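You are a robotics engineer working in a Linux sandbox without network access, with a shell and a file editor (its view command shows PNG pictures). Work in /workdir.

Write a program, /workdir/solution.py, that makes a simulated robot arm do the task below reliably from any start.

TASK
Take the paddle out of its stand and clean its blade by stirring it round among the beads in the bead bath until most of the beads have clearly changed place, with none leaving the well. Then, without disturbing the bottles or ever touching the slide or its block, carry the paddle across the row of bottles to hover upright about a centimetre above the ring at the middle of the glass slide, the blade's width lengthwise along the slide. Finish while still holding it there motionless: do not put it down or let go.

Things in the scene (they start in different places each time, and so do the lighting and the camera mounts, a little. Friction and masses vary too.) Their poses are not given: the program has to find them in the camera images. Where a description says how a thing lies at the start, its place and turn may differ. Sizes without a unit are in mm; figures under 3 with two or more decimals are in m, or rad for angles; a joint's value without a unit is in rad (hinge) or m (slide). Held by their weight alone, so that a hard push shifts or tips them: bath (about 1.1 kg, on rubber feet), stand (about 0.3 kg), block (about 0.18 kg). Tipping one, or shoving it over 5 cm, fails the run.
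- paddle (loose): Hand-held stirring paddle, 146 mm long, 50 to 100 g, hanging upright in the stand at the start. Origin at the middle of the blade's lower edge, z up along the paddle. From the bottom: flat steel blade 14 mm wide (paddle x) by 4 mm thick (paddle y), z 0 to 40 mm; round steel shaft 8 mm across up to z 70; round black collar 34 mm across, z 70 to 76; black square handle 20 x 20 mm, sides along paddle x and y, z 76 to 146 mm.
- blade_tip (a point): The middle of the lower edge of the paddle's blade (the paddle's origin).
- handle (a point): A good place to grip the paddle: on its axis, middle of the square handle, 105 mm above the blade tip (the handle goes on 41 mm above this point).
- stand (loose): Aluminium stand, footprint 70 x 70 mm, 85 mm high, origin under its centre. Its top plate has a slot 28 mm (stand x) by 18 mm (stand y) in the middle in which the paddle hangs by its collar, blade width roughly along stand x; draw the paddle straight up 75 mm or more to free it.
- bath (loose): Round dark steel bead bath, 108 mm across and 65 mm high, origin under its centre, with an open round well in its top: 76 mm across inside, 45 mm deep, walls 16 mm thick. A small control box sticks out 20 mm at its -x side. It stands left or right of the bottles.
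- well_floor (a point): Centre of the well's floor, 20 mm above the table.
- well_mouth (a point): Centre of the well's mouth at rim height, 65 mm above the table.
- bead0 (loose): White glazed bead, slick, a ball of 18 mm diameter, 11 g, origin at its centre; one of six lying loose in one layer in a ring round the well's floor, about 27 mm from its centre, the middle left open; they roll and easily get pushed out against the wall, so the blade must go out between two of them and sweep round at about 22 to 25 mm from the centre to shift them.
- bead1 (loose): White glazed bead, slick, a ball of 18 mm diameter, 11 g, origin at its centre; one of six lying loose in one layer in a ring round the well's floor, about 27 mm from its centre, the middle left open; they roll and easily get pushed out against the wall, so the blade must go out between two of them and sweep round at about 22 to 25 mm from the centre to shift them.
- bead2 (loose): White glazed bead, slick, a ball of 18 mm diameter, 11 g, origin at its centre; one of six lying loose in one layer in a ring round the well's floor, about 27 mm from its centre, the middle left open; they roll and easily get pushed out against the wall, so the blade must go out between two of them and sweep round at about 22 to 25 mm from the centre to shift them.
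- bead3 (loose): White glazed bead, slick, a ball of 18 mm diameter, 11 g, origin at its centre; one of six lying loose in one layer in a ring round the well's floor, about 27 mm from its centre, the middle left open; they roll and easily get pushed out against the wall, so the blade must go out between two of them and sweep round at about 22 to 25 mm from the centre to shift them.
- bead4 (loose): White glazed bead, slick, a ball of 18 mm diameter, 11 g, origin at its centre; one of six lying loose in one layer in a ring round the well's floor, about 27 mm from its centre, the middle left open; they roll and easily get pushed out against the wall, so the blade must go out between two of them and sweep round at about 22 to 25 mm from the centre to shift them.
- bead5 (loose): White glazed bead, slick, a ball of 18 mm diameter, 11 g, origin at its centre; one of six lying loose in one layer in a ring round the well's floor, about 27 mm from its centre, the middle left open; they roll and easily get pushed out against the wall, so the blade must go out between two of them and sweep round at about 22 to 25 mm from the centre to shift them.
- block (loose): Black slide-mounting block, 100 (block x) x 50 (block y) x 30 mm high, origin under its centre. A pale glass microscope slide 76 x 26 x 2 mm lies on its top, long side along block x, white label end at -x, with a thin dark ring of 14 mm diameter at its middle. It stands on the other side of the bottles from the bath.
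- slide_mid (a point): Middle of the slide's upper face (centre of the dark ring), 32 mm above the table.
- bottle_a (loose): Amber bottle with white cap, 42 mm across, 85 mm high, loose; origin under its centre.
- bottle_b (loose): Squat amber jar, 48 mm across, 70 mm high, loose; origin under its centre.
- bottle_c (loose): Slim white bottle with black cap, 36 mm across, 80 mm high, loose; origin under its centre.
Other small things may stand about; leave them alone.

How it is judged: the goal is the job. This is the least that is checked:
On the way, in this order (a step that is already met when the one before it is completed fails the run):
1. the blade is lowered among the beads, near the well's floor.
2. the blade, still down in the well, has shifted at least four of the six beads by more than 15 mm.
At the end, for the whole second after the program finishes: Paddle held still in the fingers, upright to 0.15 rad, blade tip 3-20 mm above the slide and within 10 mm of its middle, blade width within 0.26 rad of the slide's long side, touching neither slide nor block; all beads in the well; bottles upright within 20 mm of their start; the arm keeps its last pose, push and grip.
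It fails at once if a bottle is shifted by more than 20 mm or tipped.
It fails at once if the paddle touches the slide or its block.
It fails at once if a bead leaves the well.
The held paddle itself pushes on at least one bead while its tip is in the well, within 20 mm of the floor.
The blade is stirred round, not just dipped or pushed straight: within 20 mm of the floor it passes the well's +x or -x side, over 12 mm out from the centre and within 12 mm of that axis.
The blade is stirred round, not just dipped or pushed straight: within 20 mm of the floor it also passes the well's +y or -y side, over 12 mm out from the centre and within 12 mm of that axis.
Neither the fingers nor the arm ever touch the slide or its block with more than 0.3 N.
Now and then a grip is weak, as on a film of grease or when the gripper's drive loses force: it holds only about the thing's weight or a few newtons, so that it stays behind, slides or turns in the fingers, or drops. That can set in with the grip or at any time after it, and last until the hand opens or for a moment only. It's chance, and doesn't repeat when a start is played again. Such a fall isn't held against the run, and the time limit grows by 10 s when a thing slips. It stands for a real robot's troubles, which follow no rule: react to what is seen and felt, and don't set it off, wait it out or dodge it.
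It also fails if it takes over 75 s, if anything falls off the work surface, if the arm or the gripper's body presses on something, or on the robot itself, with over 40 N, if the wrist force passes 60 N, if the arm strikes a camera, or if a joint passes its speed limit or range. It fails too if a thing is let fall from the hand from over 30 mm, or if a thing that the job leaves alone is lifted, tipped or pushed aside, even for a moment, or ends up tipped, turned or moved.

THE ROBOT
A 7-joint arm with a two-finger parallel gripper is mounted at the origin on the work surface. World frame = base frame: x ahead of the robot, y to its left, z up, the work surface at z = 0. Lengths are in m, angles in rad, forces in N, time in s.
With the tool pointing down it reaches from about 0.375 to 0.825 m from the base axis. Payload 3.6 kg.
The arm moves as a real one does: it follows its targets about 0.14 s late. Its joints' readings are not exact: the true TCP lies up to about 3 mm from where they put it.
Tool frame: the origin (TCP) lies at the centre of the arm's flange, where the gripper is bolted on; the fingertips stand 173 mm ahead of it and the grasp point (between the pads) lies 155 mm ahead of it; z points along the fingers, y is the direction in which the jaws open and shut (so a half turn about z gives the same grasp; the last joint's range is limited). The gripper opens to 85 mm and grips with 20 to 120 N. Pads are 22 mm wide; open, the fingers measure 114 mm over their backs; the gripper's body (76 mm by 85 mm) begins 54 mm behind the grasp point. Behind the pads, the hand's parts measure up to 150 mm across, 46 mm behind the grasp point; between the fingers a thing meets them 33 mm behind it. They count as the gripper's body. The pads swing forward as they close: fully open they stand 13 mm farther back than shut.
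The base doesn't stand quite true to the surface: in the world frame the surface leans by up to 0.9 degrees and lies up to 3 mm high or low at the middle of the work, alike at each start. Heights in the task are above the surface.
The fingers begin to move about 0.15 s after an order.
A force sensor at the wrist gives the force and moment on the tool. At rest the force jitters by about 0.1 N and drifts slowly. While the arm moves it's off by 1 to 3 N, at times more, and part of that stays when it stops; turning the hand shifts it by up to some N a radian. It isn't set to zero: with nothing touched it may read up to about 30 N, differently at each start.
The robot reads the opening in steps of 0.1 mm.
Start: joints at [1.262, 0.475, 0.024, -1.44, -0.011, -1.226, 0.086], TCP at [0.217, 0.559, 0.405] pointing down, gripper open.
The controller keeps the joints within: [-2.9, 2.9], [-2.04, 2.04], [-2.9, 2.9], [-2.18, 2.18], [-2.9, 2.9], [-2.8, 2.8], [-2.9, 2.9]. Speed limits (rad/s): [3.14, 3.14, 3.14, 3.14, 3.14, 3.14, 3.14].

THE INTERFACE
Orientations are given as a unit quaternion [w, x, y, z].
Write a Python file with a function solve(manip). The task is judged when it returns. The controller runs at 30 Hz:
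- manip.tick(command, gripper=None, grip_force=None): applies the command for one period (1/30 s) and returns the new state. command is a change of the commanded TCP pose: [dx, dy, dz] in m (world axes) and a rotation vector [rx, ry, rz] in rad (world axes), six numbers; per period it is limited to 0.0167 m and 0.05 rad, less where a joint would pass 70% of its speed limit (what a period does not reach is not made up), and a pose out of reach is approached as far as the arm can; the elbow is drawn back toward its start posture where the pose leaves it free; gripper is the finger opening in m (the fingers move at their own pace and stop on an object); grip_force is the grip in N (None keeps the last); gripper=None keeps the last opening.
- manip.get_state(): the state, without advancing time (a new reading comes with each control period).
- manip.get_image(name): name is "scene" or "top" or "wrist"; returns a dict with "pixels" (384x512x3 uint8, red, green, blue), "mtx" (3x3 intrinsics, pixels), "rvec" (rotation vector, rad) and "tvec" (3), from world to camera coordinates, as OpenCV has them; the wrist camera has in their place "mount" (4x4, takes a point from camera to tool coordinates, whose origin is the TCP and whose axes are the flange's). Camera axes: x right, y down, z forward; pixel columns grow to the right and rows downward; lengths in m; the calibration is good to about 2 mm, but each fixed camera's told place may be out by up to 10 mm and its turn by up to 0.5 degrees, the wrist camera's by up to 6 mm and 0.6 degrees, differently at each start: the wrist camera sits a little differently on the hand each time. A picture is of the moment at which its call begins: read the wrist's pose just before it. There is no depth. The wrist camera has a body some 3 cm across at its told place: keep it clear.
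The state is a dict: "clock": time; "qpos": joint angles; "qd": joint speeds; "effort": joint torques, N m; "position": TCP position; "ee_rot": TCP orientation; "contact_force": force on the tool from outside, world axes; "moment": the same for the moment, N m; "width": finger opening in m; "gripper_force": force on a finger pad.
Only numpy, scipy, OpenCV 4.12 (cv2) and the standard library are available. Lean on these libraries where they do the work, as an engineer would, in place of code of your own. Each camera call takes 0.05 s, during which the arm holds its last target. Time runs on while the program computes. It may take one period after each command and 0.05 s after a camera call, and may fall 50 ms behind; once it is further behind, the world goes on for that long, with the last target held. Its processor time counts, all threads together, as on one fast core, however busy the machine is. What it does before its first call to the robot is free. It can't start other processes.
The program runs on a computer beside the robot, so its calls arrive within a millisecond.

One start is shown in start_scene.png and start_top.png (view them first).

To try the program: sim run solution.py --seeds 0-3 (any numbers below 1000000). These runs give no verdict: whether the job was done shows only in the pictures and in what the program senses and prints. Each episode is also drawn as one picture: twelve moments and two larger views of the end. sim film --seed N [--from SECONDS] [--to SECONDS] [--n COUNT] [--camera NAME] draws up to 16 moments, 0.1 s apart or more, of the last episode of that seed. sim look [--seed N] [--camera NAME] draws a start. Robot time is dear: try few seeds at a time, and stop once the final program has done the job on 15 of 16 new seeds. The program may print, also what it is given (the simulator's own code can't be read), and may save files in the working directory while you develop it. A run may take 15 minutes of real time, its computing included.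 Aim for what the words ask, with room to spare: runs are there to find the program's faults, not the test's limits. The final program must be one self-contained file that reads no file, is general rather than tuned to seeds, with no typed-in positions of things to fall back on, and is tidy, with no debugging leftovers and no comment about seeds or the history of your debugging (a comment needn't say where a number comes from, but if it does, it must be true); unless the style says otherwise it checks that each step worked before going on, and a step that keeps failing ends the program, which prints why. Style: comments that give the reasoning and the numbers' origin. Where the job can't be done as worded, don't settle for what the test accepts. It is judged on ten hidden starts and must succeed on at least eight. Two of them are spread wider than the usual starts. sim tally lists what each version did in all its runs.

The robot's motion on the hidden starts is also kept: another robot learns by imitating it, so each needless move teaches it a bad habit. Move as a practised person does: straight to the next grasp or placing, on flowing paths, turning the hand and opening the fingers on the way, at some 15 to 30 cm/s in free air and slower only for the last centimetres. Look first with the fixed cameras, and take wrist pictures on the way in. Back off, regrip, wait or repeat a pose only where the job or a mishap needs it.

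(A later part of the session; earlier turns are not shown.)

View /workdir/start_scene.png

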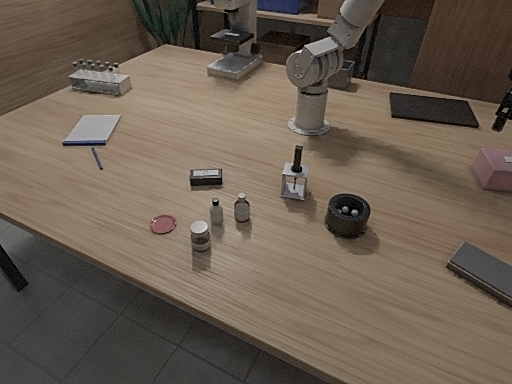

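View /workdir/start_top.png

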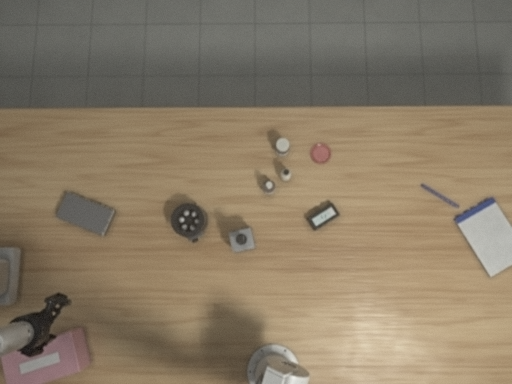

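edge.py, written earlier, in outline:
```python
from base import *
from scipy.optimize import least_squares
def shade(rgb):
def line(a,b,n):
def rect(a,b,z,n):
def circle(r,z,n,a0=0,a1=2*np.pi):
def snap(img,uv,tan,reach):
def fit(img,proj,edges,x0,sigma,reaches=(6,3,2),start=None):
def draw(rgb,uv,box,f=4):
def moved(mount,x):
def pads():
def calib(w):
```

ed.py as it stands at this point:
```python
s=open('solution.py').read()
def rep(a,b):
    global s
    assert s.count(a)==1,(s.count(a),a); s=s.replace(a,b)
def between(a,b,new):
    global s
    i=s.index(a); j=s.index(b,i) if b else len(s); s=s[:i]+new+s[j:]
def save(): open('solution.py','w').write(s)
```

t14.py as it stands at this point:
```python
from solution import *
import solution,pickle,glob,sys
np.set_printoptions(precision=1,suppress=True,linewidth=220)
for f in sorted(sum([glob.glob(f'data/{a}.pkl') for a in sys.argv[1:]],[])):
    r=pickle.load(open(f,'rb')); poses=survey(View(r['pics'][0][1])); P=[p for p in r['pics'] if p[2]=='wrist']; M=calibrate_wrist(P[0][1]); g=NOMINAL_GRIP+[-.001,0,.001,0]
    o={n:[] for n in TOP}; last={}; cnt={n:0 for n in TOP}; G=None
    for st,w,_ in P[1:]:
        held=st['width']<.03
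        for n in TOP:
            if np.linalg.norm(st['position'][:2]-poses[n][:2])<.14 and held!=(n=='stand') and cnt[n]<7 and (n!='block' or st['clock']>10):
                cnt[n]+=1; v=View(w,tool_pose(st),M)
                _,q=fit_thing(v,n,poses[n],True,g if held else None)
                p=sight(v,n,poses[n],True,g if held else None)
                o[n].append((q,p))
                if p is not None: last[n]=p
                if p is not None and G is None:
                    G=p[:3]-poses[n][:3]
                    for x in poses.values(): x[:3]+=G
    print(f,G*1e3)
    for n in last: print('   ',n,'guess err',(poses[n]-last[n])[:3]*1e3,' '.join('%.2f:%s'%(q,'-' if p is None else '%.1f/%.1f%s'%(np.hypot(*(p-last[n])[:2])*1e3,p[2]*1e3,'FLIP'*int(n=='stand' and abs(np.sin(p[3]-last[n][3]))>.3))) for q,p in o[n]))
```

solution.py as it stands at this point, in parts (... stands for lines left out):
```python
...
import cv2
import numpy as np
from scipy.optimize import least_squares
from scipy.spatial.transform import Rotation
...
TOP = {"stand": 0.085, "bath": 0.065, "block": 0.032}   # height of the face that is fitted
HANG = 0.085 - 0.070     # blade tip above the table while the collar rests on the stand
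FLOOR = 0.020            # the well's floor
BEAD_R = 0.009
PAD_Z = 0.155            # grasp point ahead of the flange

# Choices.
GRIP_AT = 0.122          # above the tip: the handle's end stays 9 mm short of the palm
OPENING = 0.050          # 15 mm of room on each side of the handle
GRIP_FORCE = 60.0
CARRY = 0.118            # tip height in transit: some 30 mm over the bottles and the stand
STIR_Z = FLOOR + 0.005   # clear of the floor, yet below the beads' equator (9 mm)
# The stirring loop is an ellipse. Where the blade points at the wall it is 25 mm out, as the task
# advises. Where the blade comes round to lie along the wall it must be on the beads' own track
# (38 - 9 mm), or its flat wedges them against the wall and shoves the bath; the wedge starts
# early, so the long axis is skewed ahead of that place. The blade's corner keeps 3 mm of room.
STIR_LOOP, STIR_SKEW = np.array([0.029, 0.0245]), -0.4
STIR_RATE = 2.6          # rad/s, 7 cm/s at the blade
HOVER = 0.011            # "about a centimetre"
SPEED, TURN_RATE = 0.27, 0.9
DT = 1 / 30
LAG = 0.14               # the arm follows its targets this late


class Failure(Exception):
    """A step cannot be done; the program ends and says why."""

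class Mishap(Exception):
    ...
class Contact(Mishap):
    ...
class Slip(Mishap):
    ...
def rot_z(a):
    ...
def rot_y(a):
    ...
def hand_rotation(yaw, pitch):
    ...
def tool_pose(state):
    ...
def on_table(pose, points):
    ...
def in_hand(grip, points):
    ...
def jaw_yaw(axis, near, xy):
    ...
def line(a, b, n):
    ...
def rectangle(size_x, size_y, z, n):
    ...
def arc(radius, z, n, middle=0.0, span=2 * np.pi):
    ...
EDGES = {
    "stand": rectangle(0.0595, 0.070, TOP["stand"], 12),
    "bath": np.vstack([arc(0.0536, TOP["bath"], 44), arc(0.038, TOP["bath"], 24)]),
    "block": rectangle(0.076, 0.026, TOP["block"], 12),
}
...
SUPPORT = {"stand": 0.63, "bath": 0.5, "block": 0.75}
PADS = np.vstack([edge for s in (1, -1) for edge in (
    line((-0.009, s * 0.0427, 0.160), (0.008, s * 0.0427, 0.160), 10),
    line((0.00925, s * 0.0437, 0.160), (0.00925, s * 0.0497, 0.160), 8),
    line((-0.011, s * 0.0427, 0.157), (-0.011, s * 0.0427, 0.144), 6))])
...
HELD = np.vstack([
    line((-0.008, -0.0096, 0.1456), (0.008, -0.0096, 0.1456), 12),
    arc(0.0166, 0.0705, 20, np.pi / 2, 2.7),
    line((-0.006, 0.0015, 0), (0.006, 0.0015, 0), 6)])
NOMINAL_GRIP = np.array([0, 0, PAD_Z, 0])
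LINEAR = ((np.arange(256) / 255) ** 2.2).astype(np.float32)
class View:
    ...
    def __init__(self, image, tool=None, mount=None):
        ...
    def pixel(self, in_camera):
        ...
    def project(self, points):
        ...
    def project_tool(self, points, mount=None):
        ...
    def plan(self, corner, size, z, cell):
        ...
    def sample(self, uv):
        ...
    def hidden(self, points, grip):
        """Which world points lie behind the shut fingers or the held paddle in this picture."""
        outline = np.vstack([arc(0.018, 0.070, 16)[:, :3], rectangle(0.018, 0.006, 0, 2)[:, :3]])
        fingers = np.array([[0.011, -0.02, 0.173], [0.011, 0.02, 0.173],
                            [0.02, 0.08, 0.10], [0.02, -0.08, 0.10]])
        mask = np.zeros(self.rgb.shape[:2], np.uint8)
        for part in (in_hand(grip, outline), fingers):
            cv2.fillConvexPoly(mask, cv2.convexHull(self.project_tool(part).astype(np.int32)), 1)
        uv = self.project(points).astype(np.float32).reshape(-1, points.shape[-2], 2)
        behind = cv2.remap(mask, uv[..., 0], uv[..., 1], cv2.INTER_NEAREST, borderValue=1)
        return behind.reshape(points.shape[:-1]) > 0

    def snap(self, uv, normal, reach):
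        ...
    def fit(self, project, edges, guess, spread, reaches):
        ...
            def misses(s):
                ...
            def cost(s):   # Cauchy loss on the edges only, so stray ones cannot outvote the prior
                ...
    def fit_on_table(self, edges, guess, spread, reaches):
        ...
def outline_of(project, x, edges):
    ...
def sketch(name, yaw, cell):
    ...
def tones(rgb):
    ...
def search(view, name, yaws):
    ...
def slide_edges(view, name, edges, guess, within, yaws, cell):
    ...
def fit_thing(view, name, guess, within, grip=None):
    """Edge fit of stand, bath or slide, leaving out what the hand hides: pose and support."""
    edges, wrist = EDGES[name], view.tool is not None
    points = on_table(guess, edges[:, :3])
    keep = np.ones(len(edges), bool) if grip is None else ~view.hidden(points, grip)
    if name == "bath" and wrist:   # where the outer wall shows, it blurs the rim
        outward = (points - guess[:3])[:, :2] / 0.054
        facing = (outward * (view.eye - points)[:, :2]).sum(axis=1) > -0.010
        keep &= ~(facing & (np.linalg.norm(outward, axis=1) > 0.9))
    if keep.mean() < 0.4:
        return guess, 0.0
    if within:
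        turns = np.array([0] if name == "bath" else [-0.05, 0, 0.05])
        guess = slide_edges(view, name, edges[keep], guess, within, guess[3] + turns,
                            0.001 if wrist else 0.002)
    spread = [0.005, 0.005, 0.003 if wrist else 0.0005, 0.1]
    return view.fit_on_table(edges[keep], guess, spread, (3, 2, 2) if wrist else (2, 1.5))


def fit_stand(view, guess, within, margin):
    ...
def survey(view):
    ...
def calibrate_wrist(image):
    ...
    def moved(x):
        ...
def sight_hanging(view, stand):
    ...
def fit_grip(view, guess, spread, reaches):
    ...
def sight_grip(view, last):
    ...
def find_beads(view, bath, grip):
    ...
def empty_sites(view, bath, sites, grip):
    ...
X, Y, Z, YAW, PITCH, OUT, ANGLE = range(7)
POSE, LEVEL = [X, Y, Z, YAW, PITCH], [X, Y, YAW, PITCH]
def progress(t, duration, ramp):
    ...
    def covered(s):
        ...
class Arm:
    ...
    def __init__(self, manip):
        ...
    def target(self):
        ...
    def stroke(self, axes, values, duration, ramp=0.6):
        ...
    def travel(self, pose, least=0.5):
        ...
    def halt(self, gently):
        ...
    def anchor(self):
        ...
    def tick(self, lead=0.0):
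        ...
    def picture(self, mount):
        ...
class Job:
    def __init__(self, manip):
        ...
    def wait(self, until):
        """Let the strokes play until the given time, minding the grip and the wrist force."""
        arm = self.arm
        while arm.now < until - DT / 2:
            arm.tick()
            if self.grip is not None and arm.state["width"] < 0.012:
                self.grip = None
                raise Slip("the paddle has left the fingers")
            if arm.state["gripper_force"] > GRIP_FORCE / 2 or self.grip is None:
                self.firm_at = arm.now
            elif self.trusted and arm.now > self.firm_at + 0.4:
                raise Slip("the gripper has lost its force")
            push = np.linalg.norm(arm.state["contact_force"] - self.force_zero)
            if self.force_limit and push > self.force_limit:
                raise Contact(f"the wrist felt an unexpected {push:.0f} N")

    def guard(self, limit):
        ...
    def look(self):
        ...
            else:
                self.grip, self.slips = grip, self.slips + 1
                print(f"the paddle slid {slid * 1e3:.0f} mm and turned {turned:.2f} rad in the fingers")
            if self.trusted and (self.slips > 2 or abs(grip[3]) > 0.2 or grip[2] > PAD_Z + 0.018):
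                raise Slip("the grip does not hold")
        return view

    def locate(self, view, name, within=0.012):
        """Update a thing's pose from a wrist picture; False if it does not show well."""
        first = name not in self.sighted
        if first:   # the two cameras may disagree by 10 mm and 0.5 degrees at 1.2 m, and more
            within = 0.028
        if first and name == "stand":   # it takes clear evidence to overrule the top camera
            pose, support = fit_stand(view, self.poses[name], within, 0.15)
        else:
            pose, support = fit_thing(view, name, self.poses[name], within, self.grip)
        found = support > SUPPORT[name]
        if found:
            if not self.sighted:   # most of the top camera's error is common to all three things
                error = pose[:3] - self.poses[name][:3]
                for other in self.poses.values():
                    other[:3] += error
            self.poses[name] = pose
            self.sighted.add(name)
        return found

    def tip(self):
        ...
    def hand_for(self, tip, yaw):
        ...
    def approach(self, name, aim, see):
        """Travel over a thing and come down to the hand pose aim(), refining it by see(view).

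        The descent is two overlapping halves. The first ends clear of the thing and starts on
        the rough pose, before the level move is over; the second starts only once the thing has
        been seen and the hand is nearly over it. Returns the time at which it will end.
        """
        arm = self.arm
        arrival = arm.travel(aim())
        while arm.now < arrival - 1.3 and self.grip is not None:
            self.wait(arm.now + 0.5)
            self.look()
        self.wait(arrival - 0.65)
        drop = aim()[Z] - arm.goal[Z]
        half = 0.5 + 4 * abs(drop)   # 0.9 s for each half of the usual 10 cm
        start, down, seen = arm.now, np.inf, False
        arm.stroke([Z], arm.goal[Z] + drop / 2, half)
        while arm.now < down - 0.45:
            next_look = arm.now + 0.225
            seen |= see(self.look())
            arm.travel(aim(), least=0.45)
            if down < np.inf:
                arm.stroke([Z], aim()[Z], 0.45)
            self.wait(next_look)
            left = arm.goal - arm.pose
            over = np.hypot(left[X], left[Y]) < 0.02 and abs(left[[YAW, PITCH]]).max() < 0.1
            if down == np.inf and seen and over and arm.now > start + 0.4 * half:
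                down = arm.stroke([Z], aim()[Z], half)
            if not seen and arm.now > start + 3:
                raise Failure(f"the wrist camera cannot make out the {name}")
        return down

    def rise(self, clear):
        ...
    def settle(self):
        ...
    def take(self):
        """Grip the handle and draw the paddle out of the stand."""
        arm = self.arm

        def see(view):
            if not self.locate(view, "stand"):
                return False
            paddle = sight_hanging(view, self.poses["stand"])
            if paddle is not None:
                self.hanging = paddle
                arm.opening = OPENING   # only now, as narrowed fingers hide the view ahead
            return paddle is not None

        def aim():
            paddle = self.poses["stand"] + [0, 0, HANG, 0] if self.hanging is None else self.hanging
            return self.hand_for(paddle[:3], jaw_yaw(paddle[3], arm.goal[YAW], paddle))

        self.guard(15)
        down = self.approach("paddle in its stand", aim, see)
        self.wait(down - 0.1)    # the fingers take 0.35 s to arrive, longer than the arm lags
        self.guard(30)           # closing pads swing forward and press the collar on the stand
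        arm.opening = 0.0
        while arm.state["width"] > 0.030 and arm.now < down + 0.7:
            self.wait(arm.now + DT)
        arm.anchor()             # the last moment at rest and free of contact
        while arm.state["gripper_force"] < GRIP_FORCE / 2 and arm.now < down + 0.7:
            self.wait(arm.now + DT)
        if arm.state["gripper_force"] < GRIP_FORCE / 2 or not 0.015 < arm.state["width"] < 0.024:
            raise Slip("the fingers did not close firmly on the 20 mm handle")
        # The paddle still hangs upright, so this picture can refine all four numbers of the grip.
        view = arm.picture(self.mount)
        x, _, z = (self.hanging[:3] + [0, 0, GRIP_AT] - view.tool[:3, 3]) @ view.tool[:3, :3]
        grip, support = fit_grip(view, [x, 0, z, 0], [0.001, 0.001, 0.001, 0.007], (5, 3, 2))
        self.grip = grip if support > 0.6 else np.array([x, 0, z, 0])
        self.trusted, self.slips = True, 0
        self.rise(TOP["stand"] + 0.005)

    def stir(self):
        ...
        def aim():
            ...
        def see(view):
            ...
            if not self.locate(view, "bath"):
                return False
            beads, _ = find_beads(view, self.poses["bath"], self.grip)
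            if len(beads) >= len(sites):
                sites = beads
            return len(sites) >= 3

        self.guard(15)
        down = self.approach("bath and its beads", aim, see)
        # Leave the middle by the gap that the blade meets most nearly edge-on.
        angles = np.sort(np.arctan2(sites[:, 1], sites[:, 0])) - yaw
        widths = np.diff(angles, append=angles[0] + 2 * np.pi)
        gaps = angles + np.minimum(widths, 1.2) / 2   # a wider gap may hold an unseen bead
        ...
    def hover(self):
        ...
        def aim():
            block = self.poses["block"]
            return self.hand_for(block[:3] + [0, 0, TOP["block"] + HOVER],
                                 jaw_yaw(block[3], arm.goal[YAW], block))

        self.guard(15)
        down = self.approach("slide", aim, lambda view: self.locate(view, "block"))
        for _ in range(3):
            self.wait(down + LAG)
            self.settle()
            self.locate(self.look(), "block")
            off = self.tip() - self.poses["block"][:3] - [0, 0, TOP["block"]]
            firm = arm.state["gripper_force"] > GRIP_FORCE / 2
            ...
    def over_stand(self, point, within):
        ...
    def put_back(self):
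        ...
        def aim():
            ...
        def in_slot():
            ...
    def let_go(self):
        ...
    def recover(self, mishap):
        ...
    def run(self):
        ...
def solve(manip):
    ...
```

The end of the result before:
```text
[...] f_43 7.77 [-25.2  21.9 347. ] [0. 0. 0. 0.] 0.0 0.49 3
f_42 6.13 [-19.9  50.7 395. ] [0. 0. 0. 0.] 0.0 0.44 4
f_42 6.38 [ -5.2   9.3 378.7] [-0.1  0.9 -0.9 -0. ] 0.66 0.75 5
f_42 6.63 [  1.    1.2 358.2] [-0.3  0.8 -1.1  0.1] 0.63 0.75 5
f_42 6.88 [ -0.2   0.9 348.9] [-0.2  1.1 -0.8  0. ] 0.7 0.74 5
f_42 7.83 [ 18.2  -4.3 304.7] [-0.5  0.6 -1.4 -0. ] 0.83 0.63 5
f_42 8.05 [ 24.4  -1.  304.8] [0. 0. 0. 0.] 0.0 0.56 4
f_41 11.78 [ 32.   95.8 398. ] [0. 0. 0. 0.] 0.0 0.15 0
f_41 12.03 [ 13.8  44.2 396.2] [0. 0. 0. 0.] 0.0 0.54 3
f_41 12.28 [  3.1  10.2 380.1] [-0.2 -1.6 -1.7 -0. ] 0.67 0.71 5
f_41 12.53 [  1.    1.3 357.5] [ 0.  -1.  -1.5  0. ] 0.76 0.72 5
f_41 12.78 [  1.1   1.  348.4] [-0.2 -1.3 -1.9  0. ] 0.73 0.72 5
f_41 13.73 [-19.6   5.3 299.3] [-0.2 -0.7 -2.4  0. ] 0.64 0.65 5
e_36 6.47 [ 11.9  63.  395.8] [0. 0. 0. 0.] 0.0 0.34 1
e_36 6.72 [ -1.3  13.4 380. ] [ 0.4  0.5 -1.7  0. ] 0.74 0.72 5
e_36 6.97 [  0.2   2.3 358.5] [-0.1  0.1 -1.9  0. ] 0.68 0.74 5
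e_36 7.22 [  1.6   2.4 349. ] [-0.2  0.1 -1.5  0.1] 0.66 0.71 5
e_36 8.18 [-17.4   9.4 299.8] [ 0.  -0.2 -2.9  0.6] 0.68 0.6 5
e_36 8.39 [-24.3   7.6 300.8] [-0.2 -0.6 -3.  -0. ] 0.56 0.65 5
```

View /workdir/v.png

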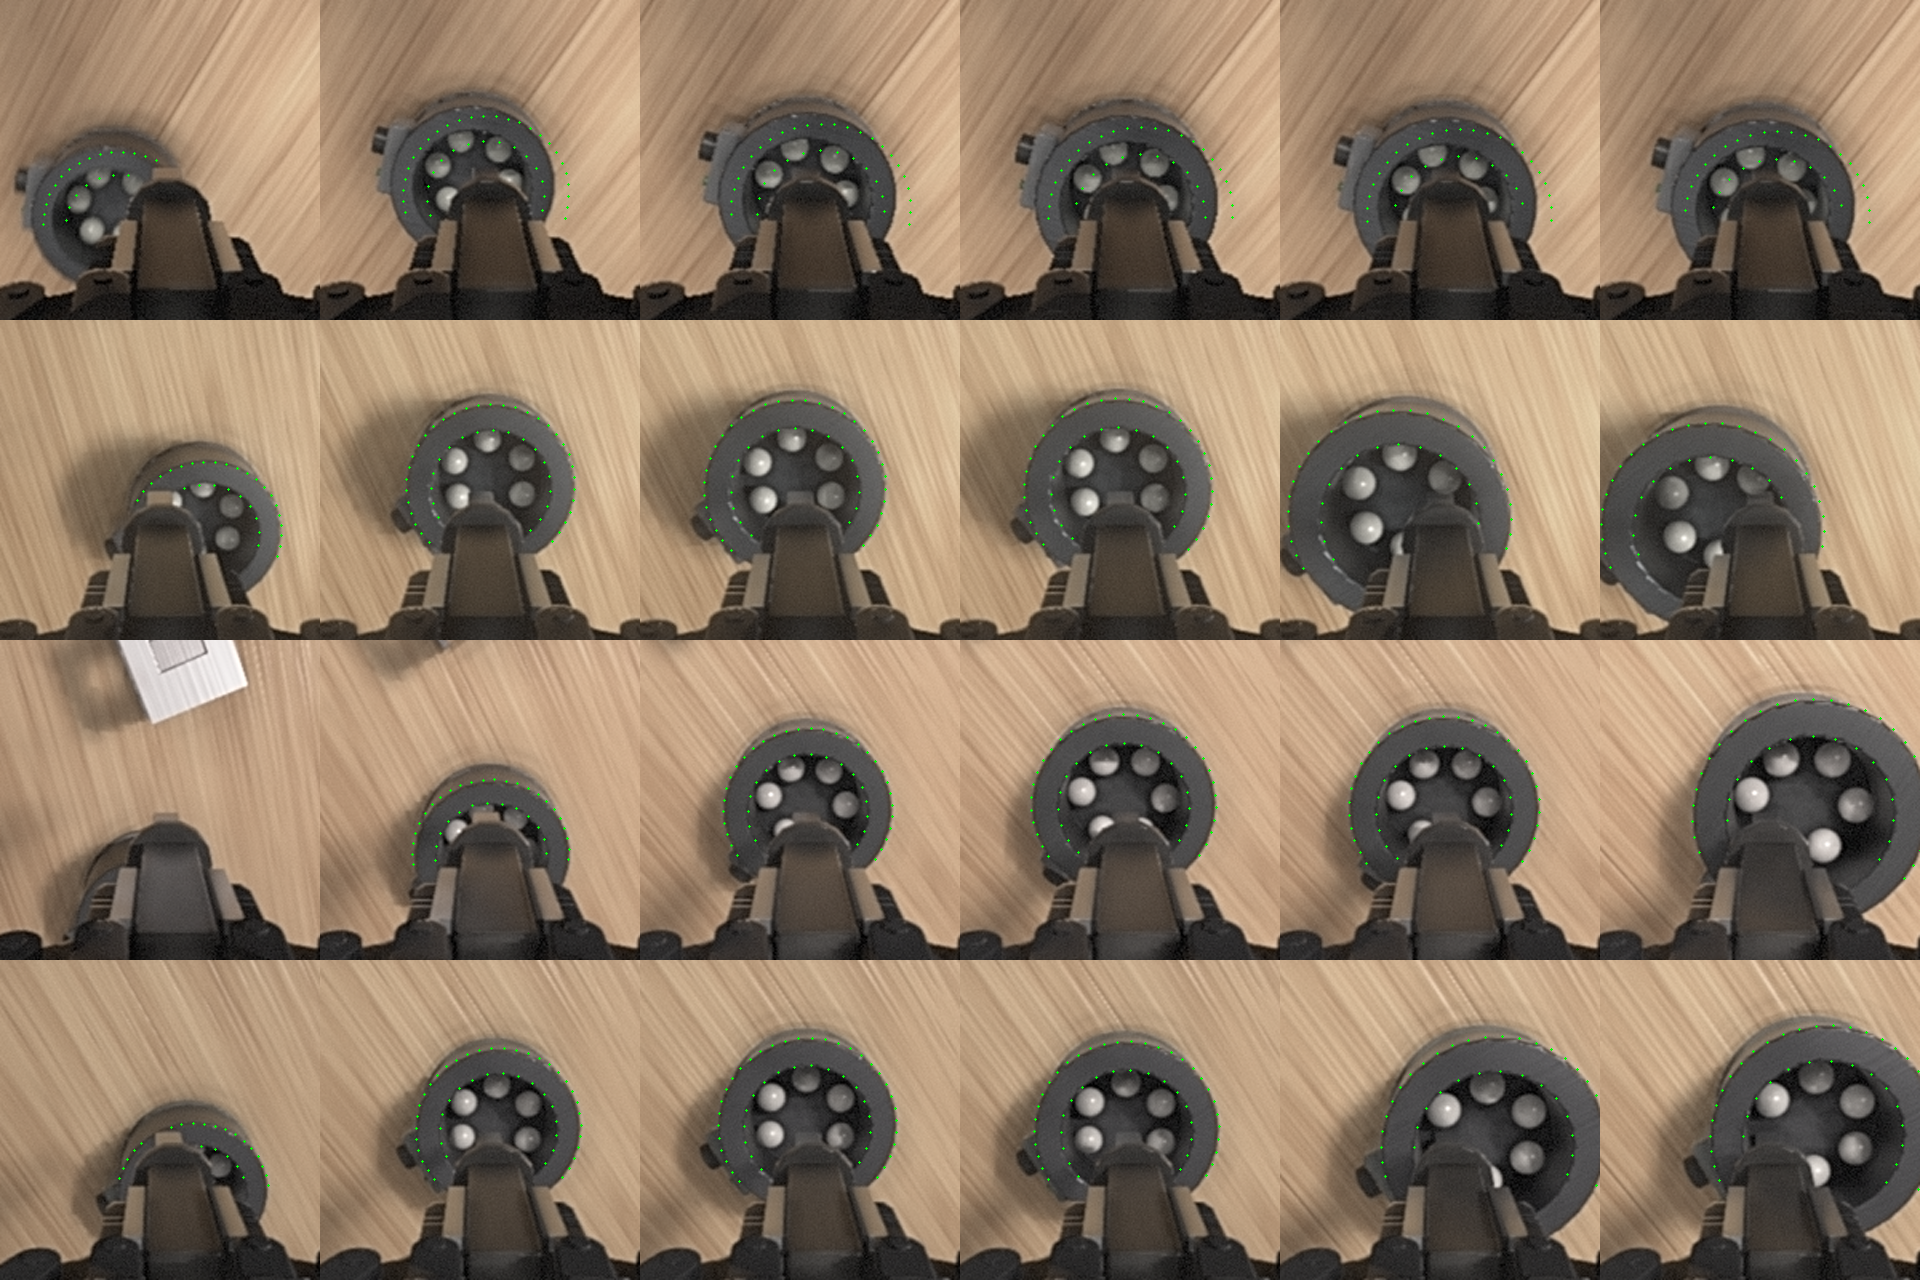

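```bash
cd /workdir; cat > t18.py <<'E'
from solution import *
import pickle,sys
np.set_printoptions(precision=1,suppress=True,linewidth=200)
r=pickle.load(open(f'data/{sys.argv[1]}.pkl','rb')); P=[p for p in r['pics'] if p[2]=='wrist']
j=Job.__new__(Job); tv=View(r['pics'][0][1]); j.poses=survey(tv); j.mount=calibrate_wrist(P[0][1]); j.sighted=set(); j.grip=None
print({k:v*1e3 for k,v in j.poses.items()}, search(tv,'bath',[0])*1e3)
from edge import draw
ims=[]
for st,w,_ in P[1:18]:
    held=st['width']<.03; j.grip=NOMINAL_GRIP+[-.001,0,.001,0] if held else None; n='bath' if held else 'stand'
    v=View(w,tool_pose(st),j.mount); q=fit_thing(v,n,j.poses[n],.028,j.grip)[1]; ok=j.locate(v,n); print(round(st['clock'],2),n,st['position']*1e3,ok,round(q,2),j.poses[n]*1e3,j.poses['bath']*1e3)
    if len(ims)<3: ims.append(draw(v.rgb,v.project(on_table(j.poses[n],EDGES[n][:,:3])),(0,0,512,384),1.2))
cv2.imwrite('v.png',np.hstack(ims))
E
python3 t18.py f_43
```

View /workdir/v.png

```text
{'stand': array([452.9, -15.3,  -0. ,   4.9]), 'bath': array([ 475.7, -389.6,    0. ,   -0. ]), 'block': array([ 604.8,  317.8,   -0. , 1239.6])} [ 472. -380.    0.    0.]
2.43 stand [402.8  99.6 405.6] False 0.54 [452.9 -15.3  -0.    4.9] [ 475.7 -389.6    0.    -0. ]
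2.68 stand [426.4  43.4 403.9] True 0.83 [465.9 -21.2  -3.5   8.9] [ 488.7 -395.5   -3.5   -0. ]
2.93 stand [445.2  -3.6 388. ] True 0.73 [465.2 -21.1  -4.8   0.5] [ 488.7 -395.5   -3.5   -0. ]
3.18 stand [461.7 -20.9 361.6] True 0.88 [465.3 -20.7  -5.    4.9] [ 488.7 -395.5   -3.5   -0. ]
3.43 stand [465.  -21.4 330.9] True 0.85 [464.5 -20.8  -5.8   2.8] [ 488.7 -395.5   -3.5   -0. ]
4.18 bath [464.1 -20.9 287.8] False 0.0 [ 488.7 -395.5   -3.5   -0. ] [ 488.7 -395.5   -3.5   -0. ]
4.57 bath [462.1 -21.1 293.7] False 0.0 [ 488.7 -395.5   -3.5   -0. ] [ 488.7 -395.5   -3.5   -0. ]
4.85 bath [463.3 -22.1 340.6] False 0.0 [ 488.7 -395.5   -3.5   -0. ] [ 488.7 -395.5   -3.5   -0. ]
5.4 bath [465.5 -49.2 390.4] False 0.0 [ 488.7 -395.5   -3.5   -0. ] [ 488.7 -395.5   -3.5   -0. ]
5.95 bath [ 474.5 -187.3  391.7] False 0.38 [ 488.7 -395.5   -3.5   -0. ] [ 488.7 -395.5   -3.5   -0. ]
6.27 bath [ 479.  -271.2  391.7] True 0.69 [ 463.  -376.7   -3.5   -0. ] [ 463.  -376.7   -3.5   -0. ]
6.52 bath [ 483.2 -332.1  389.7] False 0.0 [ 463.  -376.7   -3.5   -0. ] [ 463.  -376.7   -3.5   -0. ]
6.77 bath [ 467.9 -370.3  375.7] False 0.7 [ 463.  -376.7   -3.5   -0. ] [ 463.  -376.7   -3.5   -0. ]
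7.02 bath [ 461.6 -376.1  352.4] False 0.71 [ 463.  -376.7   -3.5   -0. ] [ 463.  -376.7   -3.5   -0. ]
7.27 bath [ 461.8 -375.3  345.1] False 0.71 [ 463.  -376.7   -3.5   -0. ] [ 463.  -376.7   -3.5   -0. ]
7.52 bath [ 462.1 -374.2  343.8] False 0.69 [ 463.  -376.7   -3.5   -0. ] [ 463.  -376.7   -3.5   -0. ]
7.77 bath [ 462.8 -372.9  342.9] False 0.68 [ 463.  -376.7   -3.5   -0. ] [ 463.  -376.7   -3.5   -0. ]
```

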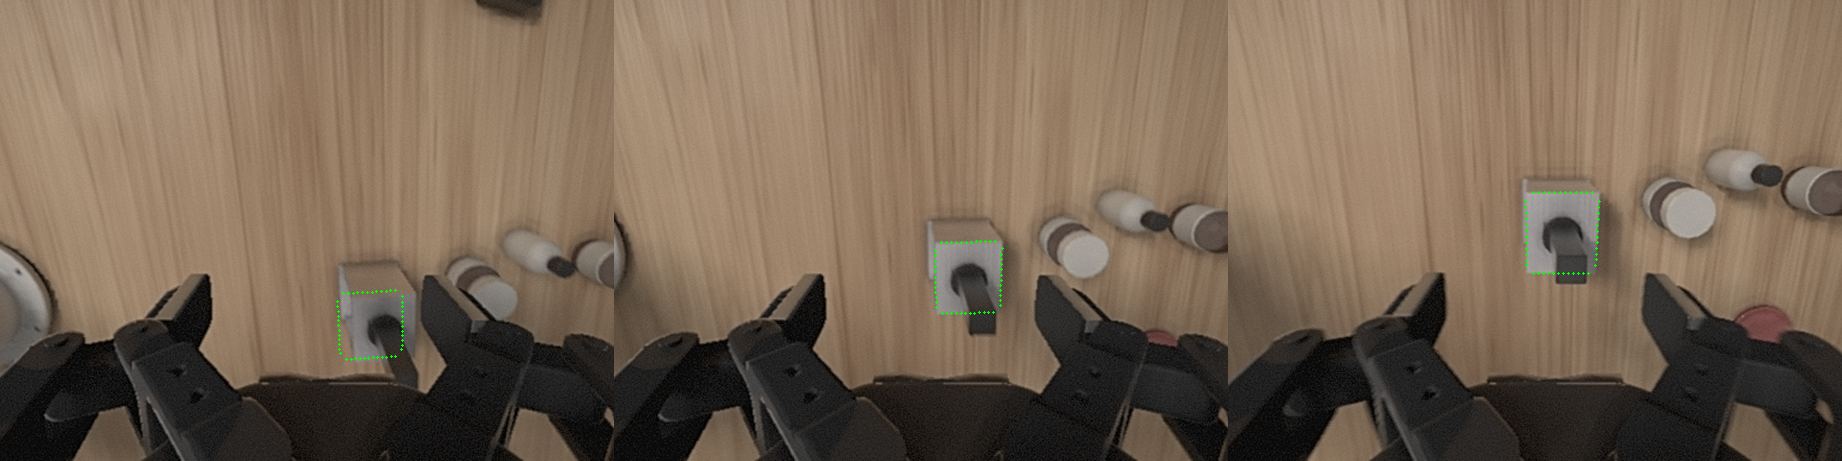

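```bash
cd /workdir; python3 - <<'E'
from ed import *
rep("""        mask = np.zeros(self.rgb.shape[:2], np.uint8)
""","""        mask = np.zeros(self.rgb.shape[:2], np.uint8)
        mask[int(self.project_tool(np.array([0.011, 0, 0.135]))[1]):] = 1   # knuckles and body
""")
rep("def locate(self, view, name, within=0.012):","def locate(self, view, name, within=SEARCH):")
between("        first = name not in self.sighted","            pose, support = fit_stand",'''        if name == "stand" and not self.sighted:   # only clear evidence overrules the top camera
''')
rep("DT = 1 / 30","SEARCH = 0.028           # the top camera may be out by 10 mm plus 0.5 degrees at 1.2 m,\n                         # and the fit to its coarse pixels by some 5 mm more\nDT = 1 / 30")
rep("keep.mean() < 0.4:","keep.mean() < 0.33:")
rep('''arm.now > start + 3:
                raise Failure(''','''arm.now > start + 2:
                raise Mishap(''')
rep('''            if arm.state["gripper_force"] > GRIP_FORCE / 2 or self.grip is None:''','''            if arm.state["gripper_force"] > FIRM or self.grip is None:''')
rep('firm = arm.state["gripper_force"] > GRIP_FORCE / 2','firm = arm.state["gripper_force"] > FIRM')
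rep('''while arm.state["gripper_force"] < GRIP_FORCE / 2 and''','''while arm.state["gripper_force"] < FIRM and''')
rep('''if arm.state["gripper_force"] < GRIP_FORCE / 2 or''','''if arm.state["gripper_force"] < FIRM or''')
rep("GRIP_FORCE = 60.0\n","GRIP_FORCE = 60.0\nFIRM = 0.75 * GRIP_FORCE  # a sound grip reads within a tenth of the force asked for\n")
import ed
ed.s=ed.s.replace("self.guard(15)","self.guard(20)")
save()
E
cat > t19.py <<'E'
from solution import *
import pickle,sys,glob
np.set_printoptions(precision=1,suppress=True,linewidth=200)
for f in sorted(sum([glob.glob(f'data/{a}.pkl') for a in sys.argv[1:]],[])):
    r=pickle.load(open(f,'rb')); P=[p for p in r['pics'] if p[2]=='wrist']
    j=Job.__new__(Job); j.poses=survey(View(r['pics'][0][1])); j.mount=calibrate_wrist(P[0][1]); j.sighted=set(); j.grip=None; o={n:[] for n in TOP}; stage=0
    for st,w,_ in P[1:]:
        held=st['width']<.03; j.grip=NOMINAL_GRIP+[-.001,0,.001,0] if held else None
        if held and stage==0: stage=1
        if stage==1 and st['position'][2]<.312 and st['clock']>6: stage=2
        n=('stand','bath','block')[stage]
        if np.linalg.norm(st['position'][:2]-j.poses[n][:2])>.15 or (stage==2 and not held): continue
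        v=View(w,tool_pose(st),j.mount); g=j.poses[n].copy(); q=fit_thing(v,n,g,SEARCH,j.grip)[1]; ok=j.locate(v,n)
        if stage==0 and ok: q=(q,sight_hanging(v,j.poses[n]) is not None)
        o[n].append((q,j.poses[n].copy(),ok,g))
    print(f[5:-4],' | '.join('%s g%.0f '%(n[:3],np.hypot(*(o[n][0][3]-o[n][-1][1])[:2])*1e3)+' '.join(('%.2f%s'%(q[0],'' if q[1] else '!') if type(q)==tuple else '%.2f'%q)+(':%.0f'%(np.hypot(*(p-o[n][-1][1])[:2])*1e3) if ok else '') for q,p,ok,g in o[n][:6])+' z%.1f'%(o[n][-1][1][2]*1e3) for n in TOP if o[n]))
E
python3 t19.py 'c_*' 'd_*' 'e_*' 'f_*'
```

```text
c_10 sta g7 0.60 0.77:1 0.92:0 0.90:0 0.90:0 0.88:0 z-5.6 | bat g2 0.00 0.00 0.00 0.91:1 0.90:0 0.88:0 z-2.4 | blo g2 1.00:2 1.00:1 1.00:0 1.00:0 1.00:0 1.00:0 z-4.6
c_11 sta g12 0.58 0.77!:2 0.60 0.75:3 0.67:0 0.69:0 z-6.2 | bat g3 0.00 0.00 0.00 0.70:1 0.89:1 0.78:1 z-5.8 | blo g3 0.98:2 0.94:3 1.00:2 1.00:1 1.00:0 1.00:0 z-4.8
c_12 sta g9 0.92:4 0.90:2 0.90:0 0.90:0 0.88:0 z-3.5 | bat g3 0.80:3 0.77:1 0.75:1 0.74:0 0.72:0 0.65:0 z-3.7 | blo g5 1.00:1 1.00:1 1.00:0 1.00:0 1.00:0 1.00:0 z-3.8
c_13 sta g12 0.71:2 0.85:1 0.88:0 0.88:0 z-5.0 | bat g4 0.72:1 0.71:0 0.78:0 0.68:0 z-3.6 | blo g4 1.00:2 1.00:1 1.00:1 1.00:0 1.00:0 1.00:0 z-4.0
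c_14 sta g12 0.83:2 0.85:0 0.81:1 0.79:0 z-2.0 | bat g3 0.83:1 0.90:0 0.83:1 0.76:0 z-4.8 | blo g1 1.00:1 1.00:1 1.00:0 1.00:0 1.00:0 1.00:0 z-3.5
c_15 sta g4 0.56 0.81:1 0.73!:1 0.90:0 0.88:0 z-4.7 | bat g2 0.00 0.00 0.00 0.93:1 0.91:0 0.89:0 z-2.4
c_8 sta g5 0.88!:2 0.73:2 0.79:0 0.79:0 0.77:0 z-3.5 | bat g2 0.00 0.00 0.00 0.77:0 0.88:0 0.83:0 z-5.1
c_9 sta g10 0.75!:3 0.85:1 0.83:1 0.85:0 z-6.6 | bat g2 0.77:1 0.72:1 0.75:0 0.74:0 z-4.7 | blo g3 0.00 1.00:1 1.00:1 1.00:1 1.00:1 1.00:1 z-4.3
d_11 sta g12 0.50 0.75!:2 0.65:3 0.71:0 0.77:1 0.79:0 z-6.2 | bat g3 0.00 0.00 0.00 0.57:1 0.88:0 0.83:0 z-6.3 | blo g3 1.00:2 0.94:2 1.00:1 1.00:0 1.00:0 1.00:0 z-4.4
d_15 sta g4 0.42 0.75:1 0.67!:3 0.83:0 0.88:0 z-5.0 | bat g3 0.00 0.00 0.00 0.85:3 0.84:2 0.79:1 z-4.7 | blo g1 0.96:4 0.92:4 1.00:1 1.00:1 1.00:0 1.00:0 z-3.9
d_20 sta g4 0.73!:2 0.83:1 0.90:0 0.90:0 0.88:0 z-4.1 | bat g0 0.79:2 0.82:1 0.83:0 0.78:0 z-3.4 | blo g3 0.00 1.00:1 1.00:0 1.00:0 1.00:0 1.00:0 z-4.8
d_21 sta g13 0.69:2 0.69:0 0.83:0 0.81:0 z-2.2 | bat g1 0.00 0.00 0.00 0.77:1 0.78:0 0.77:0 z-5.2 | blo g5 1.00:1 1.00:1 1.00:0 1.00:0 1.00:0 1.00:0 z-4.3
d_22 sta g4 0.94:3 0.88:1 0.85:0 0.85:0 z-3.0 | bat g3 0.55:1 0.73:0 0.70:0 0.57:0 z-4.3 | blo g4 1.00:3 1.00:1 1.00:0 1.00:0 1.00:0 1.00:0 z-3.7
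d_23 sta g4 0.96:2 0.90:0 0.90:0 0.88:0 z-2.7 | bat g3 0.86:3 0.82:1 0.85:0 0.76:0 z-3.7 | blo g3 1.00:1 1.00:0 1.00:0 1.00:0 1.00:0 1.00:0 z-4.5
d_24 sta g14 0.46 0.69:3 0.90:1 0.88:0 0.96:0 z-2.8 | bat g18 0.72:1 0.77:1 0.87:0 0.85:0 z-4.4 | blo g5 1.00:2 1.00:1 1.00:0 1.00:0 1.00:0 1.00:0 z-3.8
d_25 sta g7 0.71:3 0.81:1 0.85:1 0.79:0 z-3.8 | bat g7 0.74:2 0.63:0 0.69:0 0.73:0 z-4.7 | blo g3 1.00:0 1.00:0 1.00:0 1.00:0 1.00:0 1.00:0 z-4.2
d_26 sta g13 0.58 0.58 0.58 0.56 0.75:1 0.79:1 z-6.0 | bat g3 0.00 0.00 0.00 0.77:2 0.87:0 0.83:0 z-6.1 | blo g1 0.96:4 0.94:1 1.00:1 1.00:0 1.00:0 1.00:0 z-3.7
d_27 sta g6 0.90!:3 0.81:3 0.79:1 0.88:0 0.79:0 z-1.8 | bat g3 0.71:1 0.69:1 0.75:0 0.66:0 0.69:0 z-4.1 | blo g6 1.00:3 1.00:1 1.00:0 1.00:0 1.00:0 1.00:0 z-4.5
d_28 sta g11 0.90:4 0.90:1 0.90:1 0.88:0 z-4.0 | bat g7 0.00 0.00 0.00 0.73:1 0.77:1 0.66:0 z-4.4 | blo g6 1.00:0 1.00:0 1.00:0 1.00:0 1.00:0 1.00:0 z-4.0
d_29 sta g1 0.65:3 0.71:2 0.85:1 0.81:0 z-4.7 | bat g5 0.00 0.00 0.00 0.79:2 0.88:0 0.79:0 z-5.4 | blo g1 0.98:2 0.90:2 1.00:1 1.00:0 1.00:0 1.00:0 z-4.2
d_30 sta g9 0.75:4 0.69:1 0.90:1 0.88:0 z-5.3 | bat g4 0.00 0.00 0.00 0.67:4 0.70:2 0.63:1 z-5.8 | blo g2 0.90:2 0.92:1 1.00:1 1.00:0 1.00:0 1.00:0 z-3.9
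d_31 sta g9 0.79!:3 0.90:2 0.90:1 0.90:0 0.90:0 z-3.4 | bat g4 0.85:0 0.85:0 0.84:0 0.88:0 0.71:0 z-2.6 | blo g6 1.00:1 1.00:0 1.00:0 1.00:0 1.00:0 1.00:0 z-3.7
d_32 sta g16 0.44 0.42 0.60 0.77:0 0.90:0 0.88:0 z-6.2 | bat g1 0.62:1 0.66:3 0.88:1 0.74:0 z-4.8 | blo g1 0.92:3 0.88:4 1.00:0 1.00:0 1.00:0 1.00:0 z-3.7
d_8 sta g5 0.88:2 0.71:1 0.85:0 0.81:0 z-3.4 | bat g2 0.00 0.00 0.00 0.53:2 0.75:1 0.75:1 z-5.6 | blo g2 1.00:1 1.00:1 1.00:0 1.00:0 1.00:0 1.00:0 z-4.7
e_33 sta g3 0.88!:1 0.81:1 0.90:0 0.88:0 0.88:0 z-5.6 | bat g1 0.74:1 0.65:1 0.64:1 0.67:0 z-3.4 | blo g1 1.00:0 1.00:1 1.00:1 1.00:0 1.00:0 1.00:0 z-4.1
e_34 sta g6 0.92:2 0.88:1 0.90:1 0.88:0 0.92:0 z-4.1 | bat g4 0.44 0.71:1 0.60:0 0.63:0 z-3.7 | blo g2 1.00:1 1.00:1 1.00:0 1.00:0 1.00:0 1.00:0 z-3.8
e_35 sta g1 0.83:2 0.81:1 0.88:0 0.90:0 0.94:0 z-2.9 | bat g3 0.89:2 0.75:1 0.84:1 0.81:0 z-2.6 | blo g3 1.00:2 1.00:1 1.00:0 1.00:0 1.00:0 1.00:0 z-3.8
e_36 sta g4 0.81:2 0.88:1 0.88:1 0.90:0 0.77:0 z-3.1 | bat g2 0.00 0.00 0.74:1 0.65:0 0.60:0 z-4.9 | blo g3 1.00:1 1.00:1 1.00:1 1.00:0 1.00:0 1.00:0 z-4.0
f_40 sta g13 0.73!:2 0.69:2 0.90:1 0.88:0 0.88:0 z-6.1 | blo g2 0.92:2 0.90:2 1.00:1 1.00:0 1.00:0 1.00:0 z-3.8
f_41 sta g9 0.83:1 0.90:1 0.90:0 0.90:0 0.88:0 0.88:0 z-3.0 | blo g2 1.00:1 1.00:1 1.00:0 1.00:0 1.00:0 1.00:0 z-3.2
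f_42 sta g5 0.92:2 0.90:1 0.90:0 0.88:0 0.88:0 z-4.2 | bat g2 0.00 0.00 0.67:0 0.63:0 0.70:0 z-4.3 | blo g3 1.00:2 1.00:1 1.00:0 1.00:0 1.00:0 1.00:0 z-3.8
f_43 sta g13 0.54 0.83:1 0.73:1 0.88:1 0.85:0 z-5.8 | bat g12 0.00 0.00 0.74:2 0.79:1 0.75:1 0.74:1 z-3.9
```

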